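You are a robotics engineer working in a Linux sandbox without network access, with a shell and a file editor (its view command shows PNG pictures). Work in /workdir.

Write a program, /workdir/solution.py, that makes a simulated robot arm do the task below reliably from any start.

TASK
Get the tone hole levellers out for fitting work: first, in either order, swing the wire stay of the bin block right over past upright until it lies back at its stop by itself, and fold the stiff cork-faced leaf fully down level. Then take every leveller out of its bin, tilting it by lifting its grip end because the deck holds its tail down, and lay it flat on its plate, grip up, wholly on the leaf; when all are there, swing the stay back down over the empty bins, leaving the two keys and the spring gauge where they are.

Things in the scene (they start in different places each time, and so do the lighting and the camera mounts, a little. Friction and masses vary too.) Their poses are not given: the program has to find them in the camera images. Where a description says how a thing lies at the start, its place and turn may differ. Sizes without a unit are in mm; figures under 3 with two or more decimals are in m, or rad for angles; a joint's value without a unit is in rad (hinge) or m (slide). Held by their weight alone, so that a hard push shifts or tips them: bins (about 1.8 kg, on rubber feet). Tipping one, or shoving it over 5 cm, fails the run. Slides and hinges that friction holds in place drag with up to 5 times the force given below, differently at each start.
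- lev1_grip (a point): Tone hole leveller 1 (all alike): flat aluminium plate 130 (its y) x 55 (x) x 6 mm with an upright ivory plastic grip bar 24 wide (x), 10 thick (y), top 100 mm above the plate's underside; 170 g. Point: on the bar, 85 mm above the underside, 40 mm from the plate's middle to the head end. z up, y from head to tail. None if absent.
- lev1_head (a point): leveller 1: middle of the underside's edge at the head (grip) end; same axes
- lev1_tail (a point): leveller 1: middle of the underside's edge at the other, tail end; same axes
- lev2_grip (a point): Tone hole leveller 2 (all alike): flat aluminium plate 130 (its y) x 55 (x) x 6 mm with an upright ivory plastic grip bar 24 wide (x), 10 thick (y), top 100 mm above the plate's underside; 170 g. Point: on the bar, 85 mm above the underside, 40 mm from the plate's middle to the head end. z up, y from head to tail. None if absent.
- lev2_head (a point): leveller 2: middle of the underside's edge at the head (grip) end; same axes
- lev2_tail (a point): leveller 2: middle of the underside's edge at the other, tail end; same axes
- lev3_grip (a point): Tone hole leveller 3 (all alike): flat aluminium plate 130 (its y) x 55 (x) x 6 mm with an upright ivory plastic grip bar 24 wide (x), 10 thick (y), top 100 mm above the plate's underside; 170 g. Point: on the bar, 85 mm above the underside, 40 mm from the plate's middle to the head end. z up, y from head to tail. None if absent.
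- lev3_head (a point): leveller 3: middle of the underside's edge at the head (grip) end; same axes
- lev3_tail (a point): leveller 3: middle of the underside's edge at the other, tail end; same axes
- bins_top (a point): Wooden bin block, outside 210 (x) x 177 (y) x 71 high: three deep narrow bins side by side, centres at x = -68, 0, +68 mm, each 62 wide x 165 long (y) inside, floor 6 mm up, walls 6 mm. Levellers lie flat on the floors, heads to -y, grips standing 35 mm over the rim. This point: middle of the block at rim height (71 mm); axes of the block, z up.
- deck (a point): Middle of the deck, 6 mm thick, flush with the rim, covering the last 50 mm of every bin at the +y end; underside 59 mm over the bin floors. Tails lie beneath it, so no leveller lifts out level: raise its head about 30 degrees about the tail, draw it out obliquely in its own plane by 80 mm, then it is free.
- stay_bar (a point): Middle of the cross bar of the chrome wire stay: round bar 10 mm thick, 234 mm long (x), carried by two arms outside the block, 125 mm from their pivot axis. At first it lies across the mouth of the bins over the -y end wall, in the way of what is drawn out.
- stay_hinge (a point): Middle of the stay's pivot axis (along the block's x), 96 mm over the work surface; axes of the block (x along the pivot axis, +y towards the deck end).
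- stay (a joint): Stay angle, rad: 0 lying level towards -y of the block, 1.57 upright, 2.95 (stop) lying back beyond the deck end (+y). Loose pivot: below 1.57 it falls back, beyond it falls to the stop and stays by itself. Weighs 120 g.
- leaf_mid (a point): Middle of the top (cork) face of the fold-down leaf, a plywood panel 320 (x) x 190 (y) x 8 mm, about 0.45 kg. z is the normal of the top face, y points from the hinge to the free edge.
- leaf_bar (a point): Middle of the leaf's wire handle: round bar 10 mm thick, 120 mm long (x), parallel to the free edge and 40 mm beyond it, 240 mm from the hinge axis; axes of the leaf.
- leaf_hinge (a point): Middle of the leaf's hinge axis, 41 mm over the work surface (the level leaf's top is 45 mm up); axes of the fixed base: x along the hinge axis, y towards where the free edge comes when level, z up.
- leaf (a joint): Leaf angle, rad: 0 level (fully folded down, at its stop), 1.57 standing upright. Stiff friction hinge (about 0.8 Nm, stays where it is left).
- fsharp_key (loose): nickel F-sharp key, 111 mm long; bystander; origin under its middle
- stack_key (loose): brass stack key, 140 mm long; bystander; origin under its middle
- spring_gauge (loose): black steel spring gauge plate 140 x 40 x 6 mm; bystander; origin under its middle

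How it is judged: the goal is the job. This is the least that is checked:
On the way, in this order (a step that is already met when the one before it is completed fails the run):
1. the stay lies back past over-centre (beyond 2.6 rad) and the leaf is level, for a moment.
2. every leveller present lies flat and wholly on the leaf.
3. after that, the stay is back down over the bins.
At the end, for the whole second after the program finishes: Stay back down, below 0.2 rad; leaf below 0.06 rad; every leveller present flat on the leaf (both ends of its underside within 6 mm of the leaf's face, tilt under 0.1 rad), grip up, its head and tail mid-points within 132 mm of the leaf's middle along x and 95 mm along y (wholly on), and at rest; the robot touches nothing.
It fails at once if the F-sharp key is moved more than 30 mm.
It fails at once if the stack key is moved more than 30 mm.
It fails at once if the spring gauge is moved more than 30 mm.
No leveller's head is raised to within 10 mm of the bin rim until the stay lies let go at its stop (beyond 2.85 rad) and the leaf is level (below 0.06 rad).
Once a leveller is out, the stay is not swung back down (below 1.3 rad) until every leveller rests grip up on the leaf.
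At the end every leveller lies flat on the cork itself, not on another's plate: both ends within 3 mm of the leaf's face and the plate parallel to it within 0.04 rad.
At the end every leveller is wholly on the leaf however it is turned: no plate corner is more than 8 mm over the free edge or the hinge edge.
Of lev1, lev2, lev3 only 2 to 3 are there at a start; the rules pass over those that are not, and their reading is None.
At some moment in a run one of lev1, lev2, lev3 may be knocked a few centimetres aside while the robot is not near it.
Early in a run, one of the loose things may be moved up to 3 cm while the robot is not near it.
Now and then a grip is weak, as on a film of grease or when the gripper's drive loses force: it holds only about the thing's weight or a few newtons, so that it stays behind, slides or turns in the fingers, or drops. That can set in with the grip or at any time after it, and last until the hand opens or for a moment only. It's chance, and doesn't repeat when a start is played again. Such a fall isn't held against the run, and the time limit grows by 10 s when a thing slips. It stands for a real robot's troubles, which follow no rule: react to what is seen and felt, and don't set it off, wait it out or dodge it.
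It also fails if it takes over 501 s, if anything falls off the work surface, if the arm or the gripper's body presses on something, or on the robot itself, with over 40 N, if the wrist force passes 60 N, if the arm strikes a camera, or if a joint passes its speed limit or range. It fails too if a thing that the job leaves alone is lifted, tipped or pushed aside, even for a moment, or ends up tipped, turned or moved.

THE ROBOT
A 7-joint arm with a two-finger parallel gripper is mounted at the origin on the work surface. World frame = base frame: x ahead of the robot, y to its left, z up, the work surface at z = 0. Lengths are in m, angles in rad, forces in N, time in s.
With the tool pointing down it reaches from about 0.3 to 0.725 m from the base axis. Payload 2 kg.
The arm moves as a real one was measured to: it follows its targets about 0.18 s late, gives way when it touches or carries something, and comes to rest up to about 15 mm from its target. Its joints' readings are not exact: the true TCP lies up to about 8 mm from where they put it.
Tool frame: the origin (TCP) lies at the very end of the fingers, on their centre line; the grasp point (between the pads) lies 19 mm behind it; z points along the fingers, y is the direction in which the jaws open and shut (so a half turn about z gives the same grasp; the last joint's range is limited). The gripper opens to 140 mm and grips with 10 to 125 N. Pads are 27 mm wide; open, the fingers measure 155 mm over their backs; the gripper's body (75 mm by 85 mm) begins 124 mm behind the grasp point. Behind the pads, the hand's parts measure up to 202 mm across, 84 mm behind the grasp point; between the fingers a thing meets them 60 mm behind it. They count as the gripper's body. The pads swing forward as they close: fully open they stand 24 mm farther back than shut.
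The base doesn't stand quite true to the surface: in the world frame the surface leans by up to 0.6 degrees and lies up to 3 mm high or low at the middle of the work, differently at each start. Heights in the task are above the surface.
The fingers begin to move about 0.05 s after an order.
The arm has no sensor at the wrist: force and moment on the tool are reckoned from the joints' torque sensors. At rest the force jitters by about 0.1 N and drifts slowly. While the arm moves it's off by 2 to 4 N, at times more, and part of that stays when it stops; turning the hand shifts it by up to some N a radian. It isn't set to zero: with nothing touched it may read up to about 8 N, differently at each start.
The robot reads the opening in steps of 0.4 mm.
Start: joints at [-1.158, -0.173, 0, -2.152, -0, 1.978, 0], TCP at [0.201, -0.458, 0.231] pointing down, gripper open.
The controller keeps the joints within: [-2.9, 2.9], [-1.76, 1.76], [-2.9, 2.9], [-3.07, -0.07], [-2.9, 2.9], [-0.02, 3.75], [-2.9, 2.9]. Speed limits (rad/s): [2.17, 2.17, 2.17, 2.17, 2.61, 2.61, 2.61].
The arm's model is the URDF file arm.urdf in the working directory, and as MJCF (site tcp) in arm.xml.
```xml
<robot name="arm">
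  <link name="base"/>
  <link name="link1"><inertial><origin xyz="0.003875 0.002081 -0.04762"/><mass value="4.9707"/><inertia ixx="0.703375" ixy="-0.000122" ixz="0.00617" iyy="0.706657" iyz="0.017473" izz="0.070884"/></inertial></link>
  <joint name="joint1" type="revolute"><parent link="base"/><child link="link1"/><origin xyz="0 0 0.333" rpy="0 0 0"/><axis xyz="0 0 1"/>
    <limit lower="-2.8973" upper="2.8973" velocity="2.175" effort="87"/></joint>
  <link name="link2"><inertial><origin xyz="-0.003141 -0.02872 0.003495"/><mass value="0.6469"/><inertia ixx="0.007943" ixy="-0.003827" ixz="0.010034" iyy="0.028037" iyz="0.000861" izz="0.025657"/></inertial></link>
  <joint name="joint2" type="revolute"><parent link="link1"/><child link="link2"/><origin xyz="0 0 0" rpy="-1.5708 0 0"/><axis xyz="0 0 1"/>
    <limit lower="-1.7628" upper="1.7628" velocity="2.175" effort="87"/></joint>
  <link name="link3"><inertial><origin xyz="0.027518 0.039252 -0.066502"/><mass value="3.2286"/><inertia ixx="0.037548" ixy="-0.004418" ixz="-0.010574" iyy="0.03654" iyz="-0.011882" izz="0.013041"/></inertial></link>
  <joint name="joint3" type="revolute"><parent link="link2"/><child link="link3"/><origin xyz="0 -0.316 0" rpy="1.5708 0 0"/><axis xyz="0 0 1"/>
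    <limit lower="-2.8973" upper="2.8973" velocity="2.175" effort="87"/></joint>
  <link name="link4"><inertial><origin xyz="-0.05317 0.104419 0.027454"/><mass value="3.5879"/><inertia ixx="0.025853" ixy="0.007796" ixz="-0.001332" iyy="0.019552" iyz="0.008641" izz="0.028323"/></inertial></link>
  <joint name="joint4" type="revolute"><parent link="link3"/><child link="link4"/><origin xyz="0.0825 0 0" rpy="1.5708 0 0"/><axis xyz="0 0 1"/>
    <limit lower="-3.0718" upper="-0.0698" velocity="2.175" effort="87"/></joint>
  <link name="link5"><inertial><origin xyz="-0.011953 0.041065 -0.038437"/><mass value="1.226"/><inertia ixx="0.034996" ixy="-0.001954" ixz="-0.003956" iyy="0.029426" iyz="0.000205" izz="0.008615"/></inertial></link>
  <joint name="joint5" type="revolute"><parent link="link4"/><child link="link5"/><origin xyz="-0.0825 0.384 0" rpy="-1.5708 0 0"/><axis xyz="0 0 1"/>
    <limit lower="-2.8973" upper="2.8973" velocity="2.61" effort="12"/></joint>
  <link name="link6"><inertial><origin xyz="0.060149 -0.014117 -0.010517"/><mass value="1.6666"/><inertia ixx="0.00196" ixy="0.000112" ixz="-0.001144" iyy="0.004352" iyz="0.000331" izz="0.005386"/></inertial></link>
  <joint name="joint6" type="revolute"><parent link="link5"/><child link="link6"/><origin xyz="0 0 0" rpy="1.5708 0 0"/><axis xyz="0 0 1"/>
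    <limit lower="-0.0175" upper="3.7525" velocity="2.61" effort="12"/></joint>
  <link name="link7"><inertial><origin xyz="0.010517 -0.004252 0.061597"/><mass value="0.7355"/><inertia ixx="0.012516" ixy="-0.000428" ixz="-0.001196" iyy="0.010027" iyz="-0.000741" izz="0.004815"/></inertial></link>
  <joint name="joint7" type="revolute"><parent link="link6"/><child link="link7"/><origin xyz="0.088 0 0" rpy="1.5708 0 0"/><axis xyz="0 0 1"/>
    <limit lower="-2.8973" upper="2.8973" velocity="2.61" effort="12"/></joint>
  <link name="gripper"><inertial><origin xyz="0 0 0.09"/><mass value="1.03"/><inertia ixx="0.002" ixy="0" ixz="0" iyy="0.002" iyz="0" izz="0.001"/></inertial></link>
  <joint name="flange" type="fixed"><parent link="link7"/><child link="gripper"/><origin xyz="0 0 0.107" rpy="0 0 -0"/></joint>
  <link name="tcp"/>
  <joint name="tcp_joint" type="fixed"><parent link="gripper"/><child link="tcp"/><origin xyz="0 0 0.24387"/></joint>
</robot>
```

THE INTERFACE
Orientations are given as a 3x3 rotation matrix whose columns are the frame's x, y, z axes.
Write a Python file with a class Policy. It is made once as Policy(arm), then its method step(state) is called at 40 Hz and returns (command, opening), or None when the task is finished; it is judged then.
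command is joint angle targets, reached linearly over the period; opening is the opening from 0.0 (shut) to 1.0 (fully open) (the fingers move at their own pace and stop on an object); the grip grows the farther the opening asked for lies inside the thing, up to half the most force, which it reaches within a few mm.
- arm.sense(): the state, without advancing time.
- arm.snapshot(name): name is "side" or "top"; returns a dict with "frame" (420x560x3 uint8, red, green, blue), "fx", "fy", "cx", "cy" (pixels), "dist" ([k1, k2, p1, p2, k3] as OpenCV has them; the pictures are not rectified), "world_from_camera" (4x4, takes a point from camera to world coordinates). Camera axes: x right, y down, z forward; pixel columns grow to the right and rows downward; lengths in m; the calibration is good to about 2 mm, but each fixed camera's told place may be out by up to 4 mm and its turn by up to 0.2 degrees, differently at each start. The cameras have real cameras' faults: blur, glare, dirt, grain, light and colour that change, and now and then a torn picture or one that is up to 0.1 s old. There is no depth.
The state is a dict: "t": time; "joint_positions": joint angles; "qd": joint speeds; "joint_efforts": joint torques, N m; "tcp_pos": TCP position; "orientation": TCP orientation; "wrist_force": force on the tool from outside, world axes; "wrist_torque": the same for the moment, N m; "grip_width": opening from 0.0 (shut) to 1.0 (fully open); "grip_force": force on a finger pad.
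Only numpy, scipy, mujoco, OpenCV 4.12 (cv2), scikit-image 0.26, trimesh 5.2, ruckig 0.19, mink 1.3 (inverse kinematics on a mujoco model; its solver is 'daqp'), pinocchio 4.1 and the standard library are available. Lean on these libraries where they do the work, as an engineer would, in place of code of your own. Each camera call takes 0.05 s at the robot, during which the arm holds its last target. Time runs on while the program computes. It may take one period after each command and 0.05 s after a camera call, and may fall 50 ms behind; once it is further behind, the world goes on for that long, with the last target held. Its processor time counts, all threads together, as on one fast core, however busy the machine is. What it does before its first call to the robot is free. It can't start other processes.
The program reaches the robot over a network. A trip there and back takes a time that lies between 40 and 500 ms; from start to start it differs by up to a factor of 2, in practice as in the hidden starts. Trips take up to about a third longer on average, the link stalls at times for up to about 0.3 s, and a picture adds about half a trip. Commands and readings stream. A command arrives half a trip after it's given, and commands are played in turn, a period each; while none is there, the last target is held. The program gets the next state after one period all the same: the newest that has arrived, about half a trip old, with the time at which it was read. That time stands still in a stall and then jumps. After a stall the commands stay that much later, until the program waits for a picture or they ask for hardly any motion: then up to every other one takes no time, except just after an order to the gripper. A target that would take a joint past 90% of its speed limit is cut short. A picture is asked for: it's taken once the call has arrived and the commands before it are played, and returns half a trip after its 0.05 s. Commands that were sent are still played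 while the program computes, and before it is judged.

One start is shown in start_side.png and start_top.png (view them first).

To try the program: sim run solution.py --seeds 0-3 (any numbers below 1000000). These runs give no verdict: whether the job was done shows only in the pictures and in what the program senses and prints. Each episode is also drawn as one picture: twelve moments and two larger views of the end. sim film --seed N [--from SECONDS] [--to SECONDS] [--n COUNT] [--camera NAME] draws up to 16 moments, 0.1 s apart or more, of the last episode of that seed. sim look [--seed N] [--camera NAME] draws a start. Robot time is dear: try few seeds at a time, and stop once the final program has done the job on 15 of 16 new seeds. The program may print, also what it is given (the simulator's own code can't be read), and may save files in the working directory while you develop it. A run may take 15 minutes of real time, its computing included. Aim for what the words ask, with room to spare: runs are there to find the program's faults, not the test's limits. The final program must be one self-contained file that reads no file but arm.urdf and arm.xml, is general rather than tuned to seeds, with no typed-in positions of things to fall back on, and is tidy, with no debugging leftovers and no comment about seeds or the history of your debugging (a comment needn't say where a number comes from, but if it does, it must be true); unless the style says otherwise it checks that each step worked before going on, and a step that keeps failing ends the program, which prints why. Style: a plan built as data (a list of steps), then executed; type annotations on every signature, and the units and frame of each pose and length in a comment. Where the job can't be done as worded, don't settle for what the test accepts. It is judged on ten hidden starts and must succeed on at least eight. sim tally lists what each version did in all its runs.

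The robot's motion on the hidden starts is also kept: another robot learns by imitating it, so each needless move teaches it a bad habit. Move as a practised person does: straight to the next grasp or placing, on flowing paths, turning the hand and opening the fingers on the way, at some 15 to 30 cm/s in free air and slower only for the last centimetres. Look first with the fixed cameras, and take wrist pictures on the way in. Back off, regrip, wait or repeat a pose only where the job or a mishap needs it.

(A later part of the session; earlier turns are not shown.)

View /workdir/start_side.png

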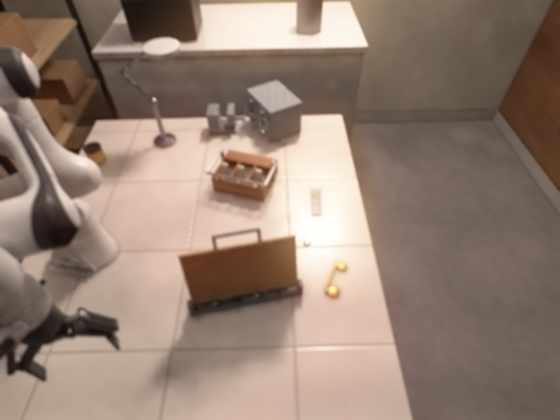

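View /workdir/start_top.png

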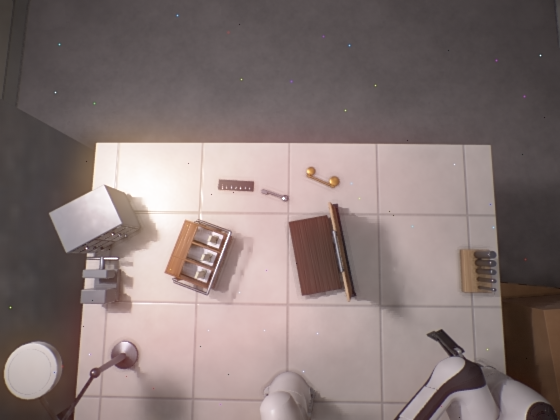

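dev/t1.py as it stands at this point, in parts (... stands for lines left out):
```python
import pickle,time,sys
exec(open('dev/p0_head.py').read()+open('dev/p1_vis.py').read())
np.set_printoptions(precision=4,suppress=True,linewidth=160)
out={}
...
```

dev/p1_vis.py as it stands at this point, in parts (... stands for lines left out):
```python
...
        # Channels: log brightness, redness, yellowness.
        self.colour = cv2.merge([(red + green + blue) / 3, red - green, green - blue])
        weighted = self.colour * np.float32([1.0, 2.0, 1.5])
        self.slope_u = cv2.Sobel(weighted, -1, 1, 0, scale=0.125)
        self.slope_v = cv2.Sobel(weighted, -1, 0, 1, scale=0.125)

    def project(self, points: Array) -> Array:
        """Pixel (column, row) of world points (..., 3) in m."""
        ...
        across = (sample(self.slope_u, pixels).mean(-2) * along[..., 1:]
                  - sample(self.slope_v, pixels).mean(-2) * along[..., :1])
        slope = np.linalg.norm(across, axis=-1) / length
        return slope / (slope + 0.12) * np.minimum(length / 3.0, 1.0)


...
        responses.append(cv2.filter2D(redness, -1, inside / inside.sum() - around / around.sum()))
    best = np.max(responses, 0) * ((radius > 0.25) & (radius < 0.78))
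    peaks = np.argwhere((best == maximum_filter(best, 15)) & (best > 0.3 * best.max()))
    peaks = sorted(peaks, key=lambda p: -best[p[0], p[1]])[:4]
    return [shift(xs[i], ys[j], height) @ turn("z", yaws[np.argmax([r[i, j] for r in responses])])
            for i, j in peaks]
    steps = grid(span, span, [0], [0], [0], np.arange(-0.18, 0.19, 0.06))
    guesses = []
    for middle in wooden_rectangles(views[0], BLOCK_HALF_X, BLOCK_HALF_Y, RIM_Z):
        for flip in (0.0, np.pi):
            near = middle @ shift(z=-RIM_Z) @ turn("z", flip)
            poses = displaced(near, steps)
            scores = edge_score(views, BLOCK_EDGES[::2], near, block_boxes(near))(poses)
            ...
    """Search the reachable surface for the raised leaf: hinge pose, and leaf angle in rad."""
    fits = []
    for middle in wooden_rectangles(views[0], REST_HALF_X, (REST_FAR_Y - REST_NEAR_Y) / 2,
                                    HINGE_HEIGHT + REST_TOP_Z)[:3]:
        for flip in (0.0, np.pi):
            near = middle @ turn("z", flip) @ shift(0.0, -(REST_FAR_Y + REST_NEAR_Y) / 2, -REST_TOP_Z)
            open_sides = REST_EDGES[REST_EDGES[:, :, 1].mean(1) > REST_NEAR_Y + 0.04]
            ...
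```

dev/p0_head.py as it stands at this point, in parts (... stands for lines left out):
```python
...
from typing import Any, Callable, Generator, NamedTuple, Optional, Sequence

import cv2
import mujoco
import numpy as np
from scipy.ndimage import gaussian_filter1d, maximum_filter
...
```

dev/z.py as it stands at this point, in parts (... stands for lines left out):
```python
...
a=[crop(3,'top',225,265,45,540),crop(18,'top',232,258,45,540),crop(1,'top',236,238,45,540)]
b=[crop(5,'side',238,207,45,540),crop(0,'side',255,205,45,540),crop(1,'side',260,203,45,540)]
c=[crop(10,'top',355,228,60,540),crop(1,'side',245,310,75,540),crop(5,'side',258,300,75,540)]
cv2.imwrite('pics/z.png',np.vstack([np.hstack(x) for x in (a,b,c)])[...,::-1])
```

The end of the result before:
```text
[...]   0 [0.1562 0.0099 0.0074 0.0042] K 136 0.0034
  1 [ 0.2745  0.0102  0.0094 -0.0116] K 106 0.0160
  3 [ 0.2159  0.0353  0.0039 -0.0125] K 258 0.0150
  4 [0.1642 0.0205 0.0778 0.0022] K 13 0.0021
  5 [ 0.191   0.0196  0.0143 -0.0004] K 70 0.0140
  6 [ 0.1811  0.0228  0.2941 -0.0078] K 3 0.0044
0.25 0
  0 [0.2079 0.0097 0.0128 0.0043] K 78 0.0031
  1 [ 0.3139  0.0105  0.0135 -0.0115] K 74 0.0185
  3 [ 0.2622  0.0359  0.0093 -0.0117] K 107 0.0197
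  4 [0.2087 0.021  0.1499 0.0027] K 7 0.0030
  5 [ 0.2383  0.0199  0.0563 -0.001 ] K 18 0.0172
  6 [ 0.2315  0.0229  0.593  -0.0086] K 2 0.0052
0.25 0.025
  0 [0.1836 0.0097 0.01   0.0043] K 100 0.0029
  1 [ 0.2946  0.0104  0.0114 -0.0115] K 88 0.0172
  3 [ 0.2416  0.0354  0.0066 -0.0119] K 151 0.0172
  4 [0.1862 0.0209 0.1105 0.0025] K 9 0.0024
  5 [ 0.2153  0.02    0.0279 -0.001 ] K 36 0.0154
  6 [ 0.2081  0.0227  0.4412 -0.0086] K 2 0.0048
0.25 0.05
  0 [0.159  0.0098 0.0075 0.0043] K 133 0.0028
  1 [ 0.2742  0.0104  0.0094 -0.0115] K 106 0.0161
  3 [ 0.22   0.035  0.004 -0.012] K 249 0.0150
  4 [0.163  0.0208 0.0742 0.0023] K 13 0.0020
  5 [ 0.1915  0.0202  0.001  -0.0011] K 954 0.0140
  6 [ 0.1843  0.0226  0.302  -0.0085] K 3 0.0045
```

```bash
cd /workdir; cat > dev/a3.py <<'E'
import pickle,glob,numpy as np,mujoco
from scipy.optimize import least_squares
np.set_printoptions(precision=3,suppress=True,linewidth=200)
m=mujoco.MjModel.from_xml_path('arm.xml');d=mujoco.MjData(m)
L=pickle.load(open(sorted(glob.glob('data/id_*'))[0],'rb'))
Q=np.array([l[0][0] for l in L]);T=np.array([l[1]['t'] for l in L]);q=np.array([l[1]['joint_positions'] for l in L])
ti=np.arange(len(L))/40;h=np.median(ti-T);T,u=np.unique(T,return_index=True);q=q[u]
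dt=.0125;tt=np.arange(0,T[-1],dt);I=lambda t,T,X:np.stack([np.interp(t,T,X[:,j]) for j in range(7)],1)
q=I(tt,T,q);qc=I(tt,ti+h+.025,Q);Ms=[];P=[];R=[]
for x in q:
    d.qpos[:]=x;mujoco.mj_forward(m,d);Jp=np.zeros((3,7));Jr=Jp.copy();mujoco.mj_jacSite(m,d,Jp,Jr,0)
    M=np.zeros((7,7))
    for j in range(7): mujoco.mj_mulM(m,d,M[j],np.eye(7)[j])
    Ms.append(M);P.append(Jp.T@Jp);R.append(Jr.T@Jr)
E=np.eye(7)
def sim(X):
    n=len(X);x=np.tile(q[0],(n,1));v=np.zeros((n,7));o=[]
    c=lambda i:X[:,i,None,None]
    for k in range(len(tt)):
        o.append(x-q[k])
        K=X[:,:7,None]*E+c(28)*P[k]+c(29)*R[k];D=X[:,7:14,None]*E+c(30)*P[k]+c(31)*R[k]
        rhs=(v@Ms[k]/dt+(K@(qc[k]-x)[...,None])[...,0]-X[:,21:28])[...,None];w=v
        for _ in range(3): w=np.linalg.solve(Ms[k]/dt+D+(X[:,14:21]/(abs(w)+5e-4))[...,None]*E,rhs)[...,0]
        v=w;x=x+dt*v
    return np.stack(o,1)[:,::3].reshape(n,-1)
x0=np.r_[40,30,50,25,35,25,10,4,6,5,5,3,2,1,[.8]*7,[0]*7,400,15,37,2.]
sc=np.r_[[3]*7,[5]*7,[2]*14,500,15,40,3]
def fun(X): return np.c_[sim(X)*100,(X-x0)/sc]
r=least_squares(lambda x:fun(x[None])[0],x0,lambda x:(lambda F:((F[1:]-F[0])/(sc[:,None]*1e-3)).T)(fun(np.vstack([x,x+np.diag(sc*1e-3)]))),x_scale=sc,max_nfev=25)
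print(r.x[:28].reshape(4,7),r.x[28:],sim(r.x[None]).reshape(-1,7).std(0)*1e3)
E
OMP_NUM_THREADS=1 python3 dev/a3.py
```

```text
[[40.738 29.81  47.645  6.475 35.034 26.491 10.552]
 [ 7.257  7.191  3.723  2.377  5.366  4.53   2.009]
 [ 0.749  0.564  0.403  0.746  1.105  0.475  0.417]
 [ 0.011 -0.371 -0.555 -0.206 -0.078 -0.149 -0.087]] [190.067   6.827  32.242   1.509] [2.307 3.04  2.078 3.627 1.458 3.064 3.328]
```

```bash
cd /workdir; sed -i 's/^import mujoco/import mink\nimport mujoco/' dev/p0_head.py
python3 - <<'E'
p='dev/p1_vis.py';s=open(p).read()
s=s.replace('''        self.slope_u = cv2.Sobel(weighted, -1, 1, 0, scale=0.125)
        self.slope_v = cv2.Sobel(weighted, -1, 0, 1, scale=0.125)
''','''        du, dv = cv2.Sobel(weighted, -1, 1, 0, scale=0.125), cv2.Sobel(weighted, -1, 0, 1, scale=0.125)
        # Slopes count relative to their surroundings, so that glare does not wash edges out.
        contrast = np.sqrt(cv2.GaussianBlur((du * du + dv * dv).sum(-1), (0, 0), 16))[..., None] + 0.03
        self.slope_u, self.slope_v = du / contrast, dv / contrast
''').replace("(slope + 0.12)","(slope + 1.0)").replace('''        for flip in (0.0, np.pi):
            near = middle @ shift(z=-RIM_Z) @ turn("z", flip)''','''        for quarter in range(4):
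            near = middle @ shift(z=-RIM_Z) @ turn("z", quarter * np.pi / 2)''').replace("[p[0], p[1]])[:4]","[p[0], p[1]])[:3]").replace("REST_TOP_Z)[:3]:","REST_TOP_Z):")
s+='''def camera_offsets(views: Sequence[View], block: Array, hinge: Array, angle: float) -> tuple[Array, Array]:
    """Shifts (m, world frame) of the top and side cameras that make them agree on block and leaf."""
    block, _ = fit_block(views[:1], block)
    hinge, angle, _ = fit_leaf(views[:1], hinge, angle)
    solids = leaf_boxes(hinge, angle) + block_boxes(block)
    models = [(pose, edge_score(views[1:], edges, pose, solids))
              for pose, edges in ((block, BLOCK_EDGES), (hinge, REST_EDGES), (solids[0].pose, LEAF_EDGES))]
    step, _ = climb(lambda steps: sum(score(displaced(pose, steps)) for pose, score in models),
                    (0.005, 0.005, 0.005, 0, 0, 0))
    # Both cameras measure the side camera's left-right direction well, so they share that error.
    across = views[1].axes[:, 0]
    shared = 0.5 * (step[:3] @ across) * across
    return shared, shared - step[:3]


'''
open(p,'w').write(s)
E
cat > dev/p3_arm.py <<'E'
# ------------------------------------------------------------------------------ motion

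PERIOD = 0.025  # s
FULL_OPENING = 0.140  # m
FAST, STEADY, SLOW = 0.27, 0.16, 0.07  # m/s: in free air, while guiding a thing, at contact
TURN_SPEED = 1.1  # rad/s, for the hand and for every joint
DOWN = turn("x", np.pi)  # hand pointing down, jaws along y, in any frame with z up

# The arm as springs, dampers and friction, fitted to recorded moves.
JOINT_STIFFNESS = np.array([40.7, 29.8, 47.6, 6.5, 35.0, 26.5, 10.6])  # N m/rad
JOINT_DAMPING = np.array([7.3, 7.2, 3.7, 2.4, 5.4, 4.5, 2.0])  # N m s/rad
JOINT_FRICTION = np.array([0.75, 0.56, 0.40, 0.75, 1.10, 0.48, 0.42])  # N m
JOINT_BIAS = np.array([0.01, -0.37, -0.55, -0.21, -0.08, -0.15, -0.09])  # N m
TOOL_STIFFNESS = np.repeat([190.0, 6.8], 3)  # N/m and N m/rad
TOOL_DAMPING = np.repeat([32.0, 1.5], 3)  # N s/m and N m s/rad


class Waypoint(NamedTuple):
    """A pose that a path leads through, and how to get there."""
    pose: Array  # TCP in the world
    speed: float  # m/s on the way to it
    opening: Optional[float] = None  # m, ordered on setting out for it


class Robot:
    """Smooth paths for the soft arm, with its lag, friction and load fed forward."""

    def __init__(self) -> None:
        self.model = mujoco.MjModel.from_xml_path("arm.xml")
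        self.model.jnt_range[:] += (0.1, -0.1)
        self.model.jnt_range[3, 1] = -0.7  # rad, keeps the elbow from stretching straight
        self.data = mujoco.MjData(self.model)
        self.solver = mink.Configuration(self.model)
        self.limits = [mink.ConfigurationLimit(self.model)]
        self.reach = mink.FrameTask("tcp", "site", position_cost=1.0, orientation_cost=0.12)
        self.posture = mink.PostureTask(self.model, cost=[0, 0, 0.015, 0, 0, 0, 0])
        self.posture.set_target(np.zeros(7))
        self.state: State = {}
        self.forces: deque[Array] = deque(maxlen=6)
        self.joints = np.zeros(7)  # rad, where the arm is meant to be
        self.opening = FULL_OPENING  # m, as ordered
        self.push = np.zeros(3)  # N, world axes: force that the tool is meant to exert
        self.height_error = 0.0  # m by which the arm reads higher than it is over the surface
        self.trip = 0.5  # s, round trip of the link

    def update(self, state: State) -> None:
        """Take in the newest reading."""
        self.state = state
        self.forces.append(np.asarray(state["wrist_force"]))

    @property
    def force(self) -> Array:
        """Smoothed force on the tool, N, world axes, with an unknown offset."""
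        return np.mean(self.forces, 0)

    @property
    def width(self) -> float:
        """Measured gap between the pads, m."""
        return self.state["grip_width"] * FULL_OPENING

    @property
    def pose(self) -> Array:
        """Measured TCP pose in the world."""
        return self.forward(self.state["joint_positions"])

    @property
    def aim(self) -> Array:
        """Intended TCP pose in the world."""
        return self.forward(self.joints)

    def forward(self, joints: Array) -> Array:
        """TCP pose in the world for joint angles in rad."""
        self.data.qpos[:] = joints
        mujoco.mj_fwdPosition(self.model, self.data)
        pose = shift(*self.data.site_xpos[0])
        pose[:3, :3] = self.data.site_xmat[0].reshape(3, 3)
        return shift(z=-self.height_error) @ pose

    def inverse(self, pose: Array, near: Array) -> Array:
        """Joint angles in rad that come closest to a world TCP pose, position before orientation."""
        self.solver.update(near)
        self.reach.set_target(mink.SE3.from_matrix(shift(z=self.height_error) @ pose))
        for _ in range(30):
            step = mink.solve_ik(self.solver, [self.reach, self.posture], 1.0, "daqp",
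                                 damping=2e-4, limits=self.limits)
            size = np.abs(step).max()
            self.solver.integrate_inplace(step, 0.4 / max(size, 0.4))
            if size < 0.004:
                break
        return self.solver.q.copy()

    def boxes(self) -> list[Box]:
        """Boxes that enclose the arm and hand where they are meant to be."""
        hand = self.aim
        spread = self.opening / 2
        boxes = [Box(hand, (-0.018, -0.02 - spread, -0.07), (0.018, 0.02 + spread, 0.0)),
                 Box(hand, (-0.045, -0.07 - spread / 2, -0.24), (0.045, 0.07 + spread / 2, -0.07)),
                 Box(hand, (-0.075, -0.075, -0.43), (0.075, 0.075, -0.24))]
        chain = [self.data.body(name).xpos.copy() for name in ("link2", "link3", "link4", "link5", "link7")]
        for a, b in zip(chain, chain[1:]):
            pose = shift(*a)
            pose[:3, :3] = Rotation.align_vectors([b - a], [[0, 0, 1]])[0].as_matrix()
            boxes.append(Box(pose, (-0.085, -0.085, -0.05), (0.085, 0.085, np.linalg.norm(b - a) + 0.05)))
        return boxes

    def command(self, speed: Array, acceleration: Array) -> Command:
        """Targets that make the arm pass self.joints at this joint speed (rad/s) and acceleration."""
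        self.forward(self.joints)
        jacobian, inertial = np.zeros((6, 7)), np.zeros(7)
        mujoco.mj_jacSite(self.model, self.data, jacobian[:3], jacobian[3:], 0)
        mujoco.mj_mulM(self.model, self.data, inertial, acceleration)
        stiffness = np.diag(JOINT_STIFFNESS) + (jacobian.T * TOOL_STIFFNESS) @ jacobian
        damping = np.diag(JOINT_DAMPING) + (jacobian.T * TOOL_DAMPING) @ jacobian
        torque = (inertial + damping @ speed + JOINT_FRICTION * np.tanh(speed / 0.015) + JOINT_BIAS
                  + self.push @ jacobian[:3])
        targets = np.clip(self.joints + np.linalg.solve(stiffness, torque),
                          *(self.model.jnt_range + (-0.06, 0.06)).T)
        return targets, self.opening / FULL_OPENING

    def hold(self, seconds: float) -> Action:
        """Stay in place."""
        for _ in range(round(seconds / PERIOD)):
            yield self.command(np.zeros(7), np.zeros(7))

    def timed(self, path: Sequence[Waypoint]) -> tuple[Array, Array]:
        """Joint angles (rad) and opening (m) for each period of a path, its corners rounded."""
        times, knots, openings, last = [0.0], [self.joints], [self.opening], self.aim
        for pose, speed, opening in path:
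            step = np.r_[pose[:3, 3] - last[:3, 3], Rotation.from_matrix(pose[:3, :3] @ last[:3, :3].T).as_rotvec()]
            length, angle = np.linalg.norm(step[:3]), np.linalg.norm(step[3:])
            count = int(max(length / 0.03, angle / 0.15)) + 1
            for between in displaced(last, np.outer(np.arange(1, count + 1) / count, step)):
                knots.append(self.inverse(between, knots[-1]))
                turning = max(angle / count, np.abs(knots[-1] - knots[-2]).max())
                times.append(times[-1] + max(length / count / speed, turning / TURN_SPEED, 1e-4))
                openings.append(openings[-1] if opening is None else opening)
            if np.linalg.norm(self.forward(knots[-1])[:3, 3] - pose[:3, 3]) > 0.02:
                raise StepFailed("the path leaves the arm's reach")
            last = pose
        ticks = np.arange(-10 * PERIOD, times[-1] + 12 * PERIOD, PERIOD)
        joints = np.stack([np.interp(ticks, times, column) for column in np.transpose(knots)], 1)
        return (gaussian_filter1d(joints, 4.0, axis=0, mode="nearest", radius=10),
                np.take(openings, np.searchsorted(times, ticks), mode="clip"))

    def move(self, path: Sequence[Waypoint], watch: Optional[Callable[[], None]] = None,
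             force_limit: float = 22.0) -> Action:
        """Follow a path. It is given up if watch raises or the force changes by force_limit (N)."""
        joints, openings = self.timed(path)
        speeds = np.gradient(joints, PERIOD, axis=0)
        accelerations = np.gradient(speeds, PERIOD, axis=0)
        zero = self.force
        try:
            for self.joints, self.opening, speed, acceleration in zip(joints, openings, speeds, accelerations):
                yield self.command(speed, acceleration)
                if np.linalg.norm(self.force - zero) > force_limit:
                    self.joints = np.array(self.state["joint_positions"])
                    raise StepFailed("the hand ran into something")
                if watch:
                    watch()
        except StepFailed:
            self.push = np.zeros(3)
            yield from self.hold(self.trip + 0.3)
            raise


E
cat > dev/first.py <<'E'
class Policy:
    def __init__(s,arm):
        s.arm=arm; s.robot=Robot(); s.g=s.run()
    def step(s,st):
        s.robot.update(st); return next(s.g,None)
    def look(s):
        s.arm.snapshot('top'); s.arm.snapshot('side'); s.robot.update(s.arm.sense())
    def say(s,n):
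        r=s.robot; print(n,'t%.1f'%r.state['t'],np.round(1e3*(r.pose-r.aim)[:3,3],1),np.round(r.force,1),'w%.1f f%.0f'%(r.width*1e3,r.state['grip_force']))
    def run(s):
        r=s.robot; r.joints=np.array(r.state['joint_positions']); r.opening=0
        yield r.joints,0.
        a=s.arm.snapshot('top'); t=s.arm.sense()['t']; b=s.arm.snapshot('side'); r.trip=(s.arm.sense()['t']-t-.05)/1.5
        V=[View(a,np.zeros(3)),View(b,np.zeros(3))]
        B=find_block(V); H,a0=find_leaf(V); off=camera_offsets(V,B,H,a0)
        V=[View(a,off[0]),View(b,off[1])]; B,_=fit_block(V[:1],B); H,a0,_=fit_leaf(V[:1],H,a0)
        print(r.trip,off,a0); s.info=(B,H,off)
        def fp(a,lift=0):
            lean=max(a0-1.15,.3)*max(a,0)/a0
            return H@turn('x',a)@shift(-.11,.172,.004+lift+.007*np.sin(a-lean))@turn('x',lean-a)@DOWN
        z=[None,0.]
        def w():
            p=relative(H,r.pose)[:3,3]; am=np.arctan2(p[2],p[1]); p=relative(H,r.aim)[:3,3]; aa=np.arctan2(p[2],p[1])
            if z[0] is None or am>a0+.15: z[0]=r.force
            n=(H@turn('x',am))[:3,2]
            z[1]+=.08*(np.clip((r.force-z[0])@n,0,25)-z[1])
            r.push=-z[1]*(H@turn('x',aa))[:3,2]*.8
        yield from r.move([Waypoint(fp(a0,.05),FAST),Waypoint(fp(a0,.015),STEADY)]+[Waypoint(fp(a),SLOW if a>a0-.1 or a<.15 else .13) for a in np.linspace(a0,0,16)],w,45)
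        s.say('leaf %.1f'%z[1]); r.push=np.array([0,0,-.8*z[1]-8])
        yield from r.hold(r.trip+.4); s.say('pressed')
        dz=r.pose[2,3]-.045; r.push=np.zeros(3); r.height_error=dz
        def sp(a,up=0):
            return B@shift(-.034,STAY_PIVOT_Y-.125*np.cos(a),.096+.125*np.sin(a)+up)@turn('x',.3*(1-a/2.95))@DOWN@shift(z=.016)
        yield from r.move([Waypoint(shift(z=.08)@r.aim,FAST),Waypoint(sp(0)@shift(z=-.07),FAST,.045),Waypoint(sp(0)@shift(z=-.02),STEADY),Waypoint(sp(0),SLOW)],None,50)
        r.opening=.008; yield from r.hold(.35+r.trip); s.say('stay')
        yield from r.move([Waypoint(sp(a),.2) for a in np.linspace(0,2.85,24)])
        s.say('over'); r.opening=.05; yield from r.hold(.25)
        s.look()
        way=[Waypoint(sp(2.85,.06),FAST)]
        for x,sx in zip(BIN_X,(-.095,0,.095)):
            L=B@shift(x,.009,.006); G=shift(0,-.04,.068)@DOWN
            yield from r.move(way+[Waypoint(shift(z=.075)@L@G,FAST,.06),Waypoint(shift(z=.025)@L@G,STEADY),Waypoint(L@G,SLOW)])
            r.opening=0; yield from r.hold(.1); s.look(); s.say('grip')
            if r.width<.005: way=[Waypoint(shift(z=.075)@L@G,FAST)]; continue
            tl=lambda u,d:L@shift(0,.065-.005*u,.005*u)@turn('x',-.52*u)@shift(0,-.065-d,0)
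            T=H@shift(sx,.105,.004); r.push=np.array([0,0,1.7])
            yield from r.move([Waypoint(tl(u,0)@G,.12) for u in (.25,.5,.75,1)]+[Waypoint(tl(1,.08)@G,STEADY),Waypoint(shift(z=.05)@tl(1,.11)@G,FAST),Waypoint(shift(z=.06)@T@G,FAST),Waypoint(shift(z=.015)@T@G,STEADY),Waypoint(shift(z=-.004)@T@G,SLOW)])
            r.push=np.zeros(3); yield from r.hold(.15); r.opening=.05;  yield from r.hold(.1); s.look(); s.say('put')
            way=[Waypoint(shift(z=.06)@T@G,FAST)]
        yield from r.move(way+[Waypoint(sp(2.95,.07),FAST,.045),Waypoint(sp(2.95,.02),STEADY),Waypoint(sp(2.95),SLOW)])
        r.opening=.008; yield from r.hold(.1); s.look(); s.say('stay')
        yield from r.move([Waypoint(sp(a),.2) for a in np.linspace(2.95,.06,24)])
        s.say('back'); r.opening=.045; yield from r.hold(.25)
        yield from r.move([Waypoint(sp(0)@shift(z=-.08),FAST)]); s.look()
E
cat > dev/rec.py <<'E'

import pickle,hashlib,copy
_P=Policy
class _Arm:
    def __init__(s,a,o): s.a=a; s.o=o
    def sense(s): return s.a.sense()
    def snapshot(s,n):
        x=s.a.snapshot(n); r=s.o.p.robot
        s.o.shots.append(dict(name=n,shot=x,t=s.a.sense()['t'],q=r.joints.copy(),op=r.opening,scene=copy.deepcopy(vars(s.o.p.scene)) if hasattr(s.o.p,'scene') else None)); return x
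class Policy:
    def __init__(s,arm): s.shots=[]; s.log=[]; s.p=_P(_Arm(arm,s))
    def step(s,st):
        try: c=s.p.step(st)
        except Exception:
            import traceback; print(traceback.format_exc()); c=None
        r=s.p.robot
        s.log.append((c,st,r.joints.copy(),r.push.copy()))
        if c is None:
            h=hashlib.md5(np.asarray(s.shots[0]['shot']['frame']).tobytes()+str(len(s.log)).encode()).hexdigest()[:6]
            pickle.dump(dict(shots=s.shots,log=s.log,info=getattr(s.p,'info',None)),open(f'data/r_{h}.pkl','wb')); print('REC',h)
        return c
E
cat > dev/go.sh <<'E'
#!/bin/bash
# go.sh program seeds tag
cd /workdir; sim run $1 --seeds $2 > dev/log_$3 2>&1; cat dev/log_$3
awk '/^seed [0-9]+:/{s=$2; sub(":","",s)} /REC/{print s,$2}' dev/log_$3 | while read s h; do mv data/r_$h.pkl data/$3_$s.pkl; done
E
chmod +x dev/go.sh; cat dev/p0_head.py dev/p1_vis.py dev/p3_arm.py dev/first.py dev/rec.py > dev/run.py; dev/go.sh dev/run.py 1-2 a
```

```text
seed 1: ran (51.78 s, 1.98 s of it while the program computed)
  peaks (forces smoothed over 0.04 s; joint_speed as a share of its limit): {'wrist_N': 15.67, 'joint_speed': 0.47}
  printed:
    0.49999999999999994 (array([ 3.24401055e-03, -1.48887707e-04, -8.79988899e-05]), array([-0.00301544, -0.00184425,  0.01188615])) 1.740520826956211
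    leaf 2.2 t8.1 [ 3.  -5.6 18.1] [ 3.9 -0.1  3.4] w-0.0 f1
    pressed t8.9 [ 2.5 -3.3  4. ] [ 1.3  2.9 16.1] w0.0 f8
    stay t12.2 [ 0.  -7.8 -0.4] [ 2.7  2.4 -1. ] w8.6 f19
    over t14.5 [  8.4 -22.5  41.1] [2.2 5.  0.9] w8.6 f18
    grip t20.2 [-0.2 -2.6  0.2] [ 1.5  6.2 -0.7] w7.8 f62
    put t25.8 [ 0.2 -1.3  4.3] [1.4 4.8 0.8] w49.9 f0
    grip t30.6 [-0.3 -3.9  0.6] [ 1.8  7.4 -1.1] w0.0 f0
    grip t34.1 [-1.  -1.5  1.3] [1.  7.1 0.4] w7.4 f63
    put t39.8 [ 0.1 -0.4  4.5] [ 3.2  4.5 -1.1] w49.9 f0
    stay t45.1 [ 1.8 -4.4  0.6] [ 2.9  6.3 -1.2] w8.6 f19
    back t47.5 [-2.9  0.8 42.8] [2.  3.7 3.2] w8.6 f19
    REC d5f080
seed 2: ran (57.53 s, 2.06 s of it while the program computed)
  peaks (forces smoothed over 0.04 s; joint_speed as a share of its limit): {'wrist_N': 13.67, 'joint_speed': 0.56}
  printed:
    0.3499999999999999 (array([ 1.80684110e-03, -7.30803046e-05,  1.78673915e-05]), array([-0.00180283,  0.00062905,  0.00185008])) 1.620490708731999
    leaf 2.3 t7.6 [ 4.  -3.3  7.1] [ 0.3 -0.8  1.3] w-0.0 f1
    pressed t8.4 [ 3.  -2.3 -0.6] [ 0.4  1.2 11.8] w-0.0 f7
    stay t11.9 [-0.7 -2.1 -2.1] [-1.6 -0.6 -0.9] w8.6 f20
    over t14.3 [-3.3 -7.3 15.6] [ 0.7  0.7 -0.4] w8.6 f21
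    grip t19.0 [ 1.2 -3.7  0.1] [-0.6  1.3 -1.9] w8.2 f63
    put t25.0 [-1.9 -0.1  1.7] [-1.   1.4 -2.6] w49.9 f0
    grip t29.8 [-0.1 -3.4  0.2] [ 0.8  0.  -1.7] w7.8 f63
    put t35.6 [-1.8  0.1  1.7] [ 0.1  1.8 -4. ] w49.9 f0
    grip t40.3 [-0.4 -3.3  0.7] [-0.2  1.2 -2.7] w7.8 f63
    put t46.1 [-1.6  0.1  1.6] [-1.   2.3 -3.1] w49.9 f0
    stay t51.4 [ 1.7 -3.6  1.1] [ 0.7  1.6 -1.9] w8.6 f20
    back t53.8 [ 2.5 -3.  15. ] [0.5 0.9 0.4] w8.6 f20
    REC 431e24
seed 1 drawn, picture: /workdir/pics/film_28_1.png
seed 2 drawn, picture: /workdir/pics/film_28_2.png
2 run
```

View /workdir/pics/film_28_2.png

```bash
cd /workdir; cat > dev/sh.py <<'E'
import pickle,sys,numpy as np,cv2
d=pickle.load(open(f'data/{sys.argv[1]}.pkl','rb'));ims=[]
for i in map(int,sys.argv[2:]):
    s=d['shots'][i];f=s['shot']['frame'];f=f[150:350,150:420] if s['name']=='top' else f[150:350,120:390]
    f=cv2.resize(f,None,fx=2.2,fy=2.2,interpolation=cv2.INTER_CUBIC);cv2.putText(f,'%d %.1f'%(i,s['t']),(5,20),0,.6,(0,0,255),2);ims.append(f)
while len(ims)%3: ims.append(ims[0]*0)
cv2.imwrite('pics/z.png',np.vstack([np.hstack(ims[i:i+3]) for i in range(0,len(ims),3)])[...,::-1])
E
python3 dev/sh.py a_2 2 3 6 7 12 13 16 17 18; cat > dev/lg.py <<'E'
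import pickle,sys,numpy as np,mujoco
np.set_printoptions(precision=1,suppress=True,linewidth=200)
m=mujoco.MjModel.from_xml_path('arm.xml');d=mujoco.MjData(m)
L=pickle.load(open(f'data/{sys.argv[1]}.pkl','rb'))['log']
for c,st,q,p in L[::int(sys.argv[4])]:
    if float(sys.argv[2])<st['t']<float(sys.argv[3]):
        d.qpos[:]=q;mujoco.mj_forward(m,d)
        print('%.2f'%st['t'],1e3*d.site_xpos[0],1e3*st['tcp_pos'],st['wrist_force'],p,'w%.1f f%.0f'%(st['grip_width']*140,st['grip_force']))
E
python3 dev/lg.py a_1 4 16 6
```

View /workdir/pics/z.png

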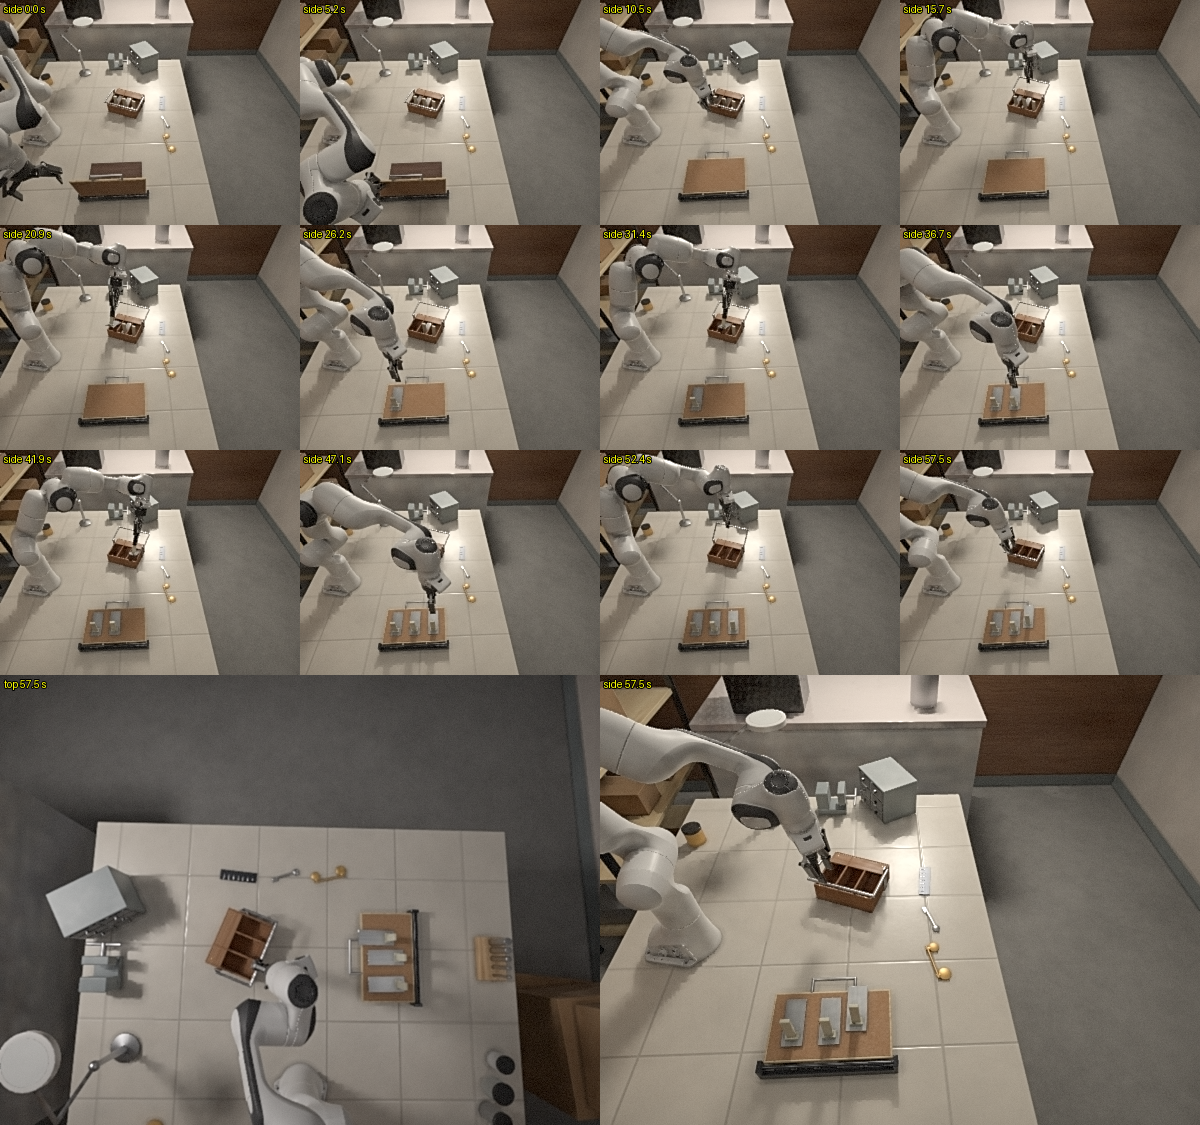

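```text
4.05 [ 293.3 -420.6  218.3] [ 200.9 -458.2  232.1] [-1.5 -1.5 -1. ] [0. 0. 0.] w0.0 f0
4.18 [ 322.7 -408.6  214.2] [ 209.8 -454.4  231.6] [-1.2 -2.3 -0.2] [0. 0. 0.] w0.0 f0
4.35 [ 352.1 -396.7  210.1] [ 243.1 -441.4  225.9] [-1.4 -0.5 -1.8] [0. 0. 0.] w0.0 f0
4.49 [ 381.4 -384.7  206. ] [ 274.1 -428.7  220. ] [ 1.8 -1.5 -1. ] [0. 0. 0.] w0.0 f0
4.65 [ 406.  -370.6  202.9] [ 305.4 -415.6  214.9] [ 0.4 -1.  -1. ] [0. 0. 0.] w0.0 f0
4.79 [ 417.2 -351.6  203.8] [ 333.1 -403.9  210.9] [ 2.1 -0.2 -0.7] [0. 0. 0.] w0.0 f0
4.95 [ 419.5 -333.4  206.6] [ 364.4 -390.7  206.5] [ 1.8 -0.8 -1.7] [0. 0. 0.] w0.0 f0
5.09 [ 420.6 -319.7  209. ] [ 391.4 -379.2  202.3] [2.  0.6 0.2] [0. 0. 0.] w0.0 f0
5.25 [ 422.1 -303.1  211.6] [ 416.2 -364.8  201.4] [ 3.1  0.5 -2.2] [0. 0. 0.] w0.0 f0
5.40 [ 423.6 -284.   212.9] [ 423.9 -349.   210.7] [ 4.2 -0.4  1.8] [0. 0. 0.] w0.0 f0
5.55 [ 425.  -264.5  212.1] [ 418.9 -331.1  214.9] [ 2.4  1.3 -0.5] [ 0.  0. -0.] w0.0 f0
5.69 [ 426.4 -245.4  209. ] [ 418.5 -323.6  214.4] [-1.8 -6.4  0.1] [ 0.   0.4 -0.1] w-0.0 f3
5.85 [ 427.8 -226.7  203.8] [ 419.7 -313.1  216.5] [-1.3 -6.8 -0.4] [ 0.2  2.2 -0.7] w-0.0 f3
6.00 [ 429.2 -208.7  196.6] [ 421.9 -291.   217.9] [-1.2 -4.7  1.2] [ 0.2  2.8 -1.2] w-0.0 f3
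6.14 [ 430.4 -191.6  187.3] [ 423.8 -270.9  216.6] [-0.7 -3.5  0.9] [ 0.2  2.6 -1.6] w-0.0 f3
6.30 [ 431.6 -175.8  176.2] [ 425.9 -250.1  212.7] [-0.5 -2.4  1.7] [ 0.2  2.3 -1.7] w-0.0 f3
6.45 [ 432.6 -161.3  163.3] [ 428.1 -228.   205.7] [ 1.6 -2.7  2.4] [ 0.2  2.  -1.9] w-0.0 f2
6.60 [ 433.6 -148.3  148.9] [ 430.5 -204.1  194.1] [ 2.6 -2.5  1.3] [ 0.1  1.6 -1.9] w-0.0 f2
6.74 [ 434.4 -137.   133.1] [ 432.5 -185.3  181.5] [ 2.6 -2.4  1.5] [ 0.1  1.2 -1.8] w-0.0 f2
6.90 [ 435.1 -127.7  116.2] [ 434.1 -169.3  167.7] [ 3.4 -1.8  0.6] [ 0.1  0.8 -1.6] w-0.0 f2
7.05 [ 435.6 -120.3   98.7] [ 435.5 -156.8  154.2] [ 4.3 -2.4  0.6] [ 0.   0.6 -1.5] w-0.0 f2
7.20 [ 436.  -115.4   83.5] [ 436.7 -145.6  139.3] [ 3.  -2.4  2. ] [ 0.   0.4 -1.6] w-0.0 f2
7.35 [ 436.2 -112.8   72.1] [ 437.8 -136.1  123.4] [ 3.4 -2.   2.1] [ 0.   0.3 -1.6] w-0.0 f2
7.49 [ 436.3 -111.2   61.8] [ 438.1 -128.   109.1] [2.6 0.8 3.4] [ 0.   0.2 -1.6] w-0.0 f2
7.65 [ 436.3 -110.2   52. ] [ 438.6 -121.2   92.4] [ 4.  -0.8  2.4] [ 0.   0.1 -1.6] w-0.0 f1
7.80 [ 436.4 -109.5   46.1] [ 439.  -117.6   78.8] [3.6 1.  3. ] [ 0.   0.1 -1.6] w-0.0 f1
7.95 [ 436.4 -109.3   45. ] [ 439.2 -115.8   69.2] [ 4.5 -0.8  3.8] [ 0.   0.  -1.6] w-0.0 f1
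8.10 [ 436.4 -109.3   45. ] [ 439.4 -114.5   59.9] [3.5 1.1 3.9] [ 0.   0.  -9.8] w-0.0 f1
8.25 [ 436.4 -109.3   45. ] [ 439.2 -112.8   50.4] [2.1 3.  2.7] [ 0.   0.  -9.8] w0.0 f1
8.40 [ 436.4 -109.3   45. ] [ 439.3 -112.7   49.3] [-0.1  1.8  8. ] [ 0.   0.  -9.8] w0.0 f4
8.55 [ 436.4 -109.3   45. ] [ 439.3 -112.7   49.3] [-0.1  2.7  8.5] [ 0.   0.  -9.8] w0.0 f4
8.70 [ 436.4 -109.3   45. ] [ 439.  -112.7   49. ] [ 1.3  2.7 16.2] [ 0.   0.  -9.8] w0.0 f8
8.85 [ 436.4 -109.3   45. ] [ 438.9 -112.7   49. ] [ 1.3  2.9 16.1] [ 0.   0.  -9.8] w0.0 f8
9.00 [ 436.4 -109.3   45.1] [ 439.  -112.7   49. ] [ 1.2  2.9 16.1] [0. 0. 0.] w0.0 f8
9.15 [ 436.6 -109.4   50. ] [ 439.  -112.7   49. ] [ 1.3  2.9 16.1] [0. 0. 0.] w0.0 f8
9.30 [ 437.3 -109.4   73.7] [ 439.  -112.7   49. ] [ 1.3  2.9 16.1] [0. 0. 0.] w0.0 f8
9.45 [ 440.  -105.2  107.5] [ 438.9 -112.7   49. ] [ 1.2  2.9 16.1] [0. 0. 0.] w0.0 f8
9.60 [452.6 -84.9 126.3] [ 439.3 -112.7   49.4] [2.1 3.2 1.9] [0. 0. 0.] w0.0 f1
9.74 [473.1 -52.4 132.6] [ 438.7 -112.7   53.6] [ 1.7  4.1 -2.4] [0. 0. 0.] w0.0 f0
9.90 [494.5 -18.2 137.1] [ 441.5 -113.6   85.9] [ 1.5  4.9 -2.5] [0. 0. 0.] w0.0 f0
10.04 [515.9  15.9 141.5] [ 444.1 -107.6  124.1] [2.  2.  2.3] [0. 0. 0.] w0.0 f0
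10.20 [537.3  50.  145.9] [457.2 -79.9 138.7] [ 1.8  3.1 -0.6] [0. 0. 0.] w28.5 f0
10.35 [555.4  80.8 146.8] [480.7 -41.9 135.6] [ 2.3  3.1 -0.7] [0. 0. 0.] w44.8 f0
10.50 [562.2  98.6 134.5] [503.7  -7.6 136.8] [ 3.1  5.2 -1.3] [0. 0. 0.] w44.8 f0
10.64 [560.9 106.2 114.2] [524.1  23.9 141.8] [ 0.9  3.8 -0.2] [0. 0. 0.] w44.8 f0
10.80 [559.1 110.7  98.5] [546.1  59.9 147.5] [ 2.9  3.9 -0.2] [0. 0. 0.] w44.8 f0
10.94 [557.9 113.3  89.1] [561.7  88.7 146.9] [3.2 5.6 0.4] [0. 0. 0.] w44.8 f0
11.10 [557.5 114.4  85.2] [564.1 103.1 128.6] [ 2.9  5.9 -0.2] [0. 0. 0.] w44.8 f0
11.25 [557.4 114.6  84.7] [559.  104.9 103. ] [ 1.7  4.3 -2. ] [0. 0. 0.] w44.8 f0
11.40 [557.4 114.6  84.7] [556.4 108.1  89.8] [2.6 4.8 0.5] [0. 0. 0.] w44.8 f0
11.55 [557.4 114.6  84.7] [555.8 110.9  85.4] [3.  4.8 0.1] [0. 0. 0.] w44.8 f0
11.70 [557.4 114.6  84.7] [555.8 111.5  84.5] [ 2.6  4.1 -0.2] [0. 0. 0.] w44.8 f0
11.85 [557.4 114.6  84.7] [555.8 111.5  84.5] [ 2.4  4.  -0.3] [0. 0. 0.] w44.8 f0
11.99 [557.4 114.6  84.7] [556.6 109.3  84.3] [ 2.9  1.1 -2.5] [0. 0. 0.] w18.7 f1
12.15 [557.4 114.6  84.7] [557.4 106.8  84.3] [ 2.6  2.  -0.9] [0. 0. 0.] w8.6 f19
12.30 [557.4 114.7  86.2] [557.4 106.8  84.3] [ 2.4  2.1 -0.6] [0. 0. 0.] w8.6 f19
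12.45 [557.1 116.1  98.2] [557.4 106.8  84.3] [ 2.4  2.  -0.6] [0. 0. 0.] w8.6 f19
12.60 [555.1 121.7 123.5] [557.4 106.8  84.3] [ 2.3  2.  -0.4] [0. 0. 0.] w8.6 f19
12.75 [550.7 133.3 150.2] [557.4 106.8  84.3] [ 2.2  2.1 -0.4] [0. 0. 0.] w8.6 f19
12.90 [544.2 150.5 173.3] [557.7 106.9  86. ] [ 2.3  1.9 -3.8] [0. 0. 0.] w8.6 f19
13.05 [535.9 172.5 191.1] [557.5 107.9 102.9] [ 0.3  1.2 -5.1] [0. 0. 0.] w8.6 f19
13.19 [526.3 197.8 202.7] [554.7 115.4 133.6] [-0.8  1.2 -2.1] [0. 0. 0.] w8.6 f19
13.35 [516.  225.  207.4] [549.1 131.1 163.3] [ 1.6  0.7 -0.2] [0. 0. 0.] w8.6 f19
13.50 [505.6 252.5 204.8] [542.5 149.4 184. ] [1.3 1.1 1.3] [0. 0. 0.] w8.6 f18
13.65 [495.8 278.6 195.2] [534.3 172.1 200.1] [2.3 0.7 1.2] [0. 0. 0.] w8.6 f18
13.79 [487.  301.7 179. ] [524.9 197.9 210.4] [1.9 1.8 1.5] [0. 0. 0.] w8.6 f18
13.94 [480.  320.5 157.4] [513.7 228.5 213.7] [2.  2.4 2.6] [0. 0. 0.] w8.6 f18
14.10 [475.  333.3 134.4] [501.9 260.4 207.1] [2.2 3.8 1.9] [0. 0. 0.] w8.6 f18
14.25 [472.8 338.5 121.9] [492.  287.  192.5] [2.  3.9 2.9] [0. 0. 0.] w8.6 f18
14.39 [472.5 339.2 120. ] [484.3 307.8 173. ] [1.5 3.9 1.5] [0. 0. 0.] w8.6 f18
14.55 [472.5 339.2 120. ] [477.9 324.9 146.9] [2.6 5.6 0.6] [0. 0. 0.] w8.6 f18
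14.70 [472.5 339.2 120. ] [474.6 334.1 123.8] [ 2.4  5.4 -0.7] [0. 0. 0.] w8.6 f19
```

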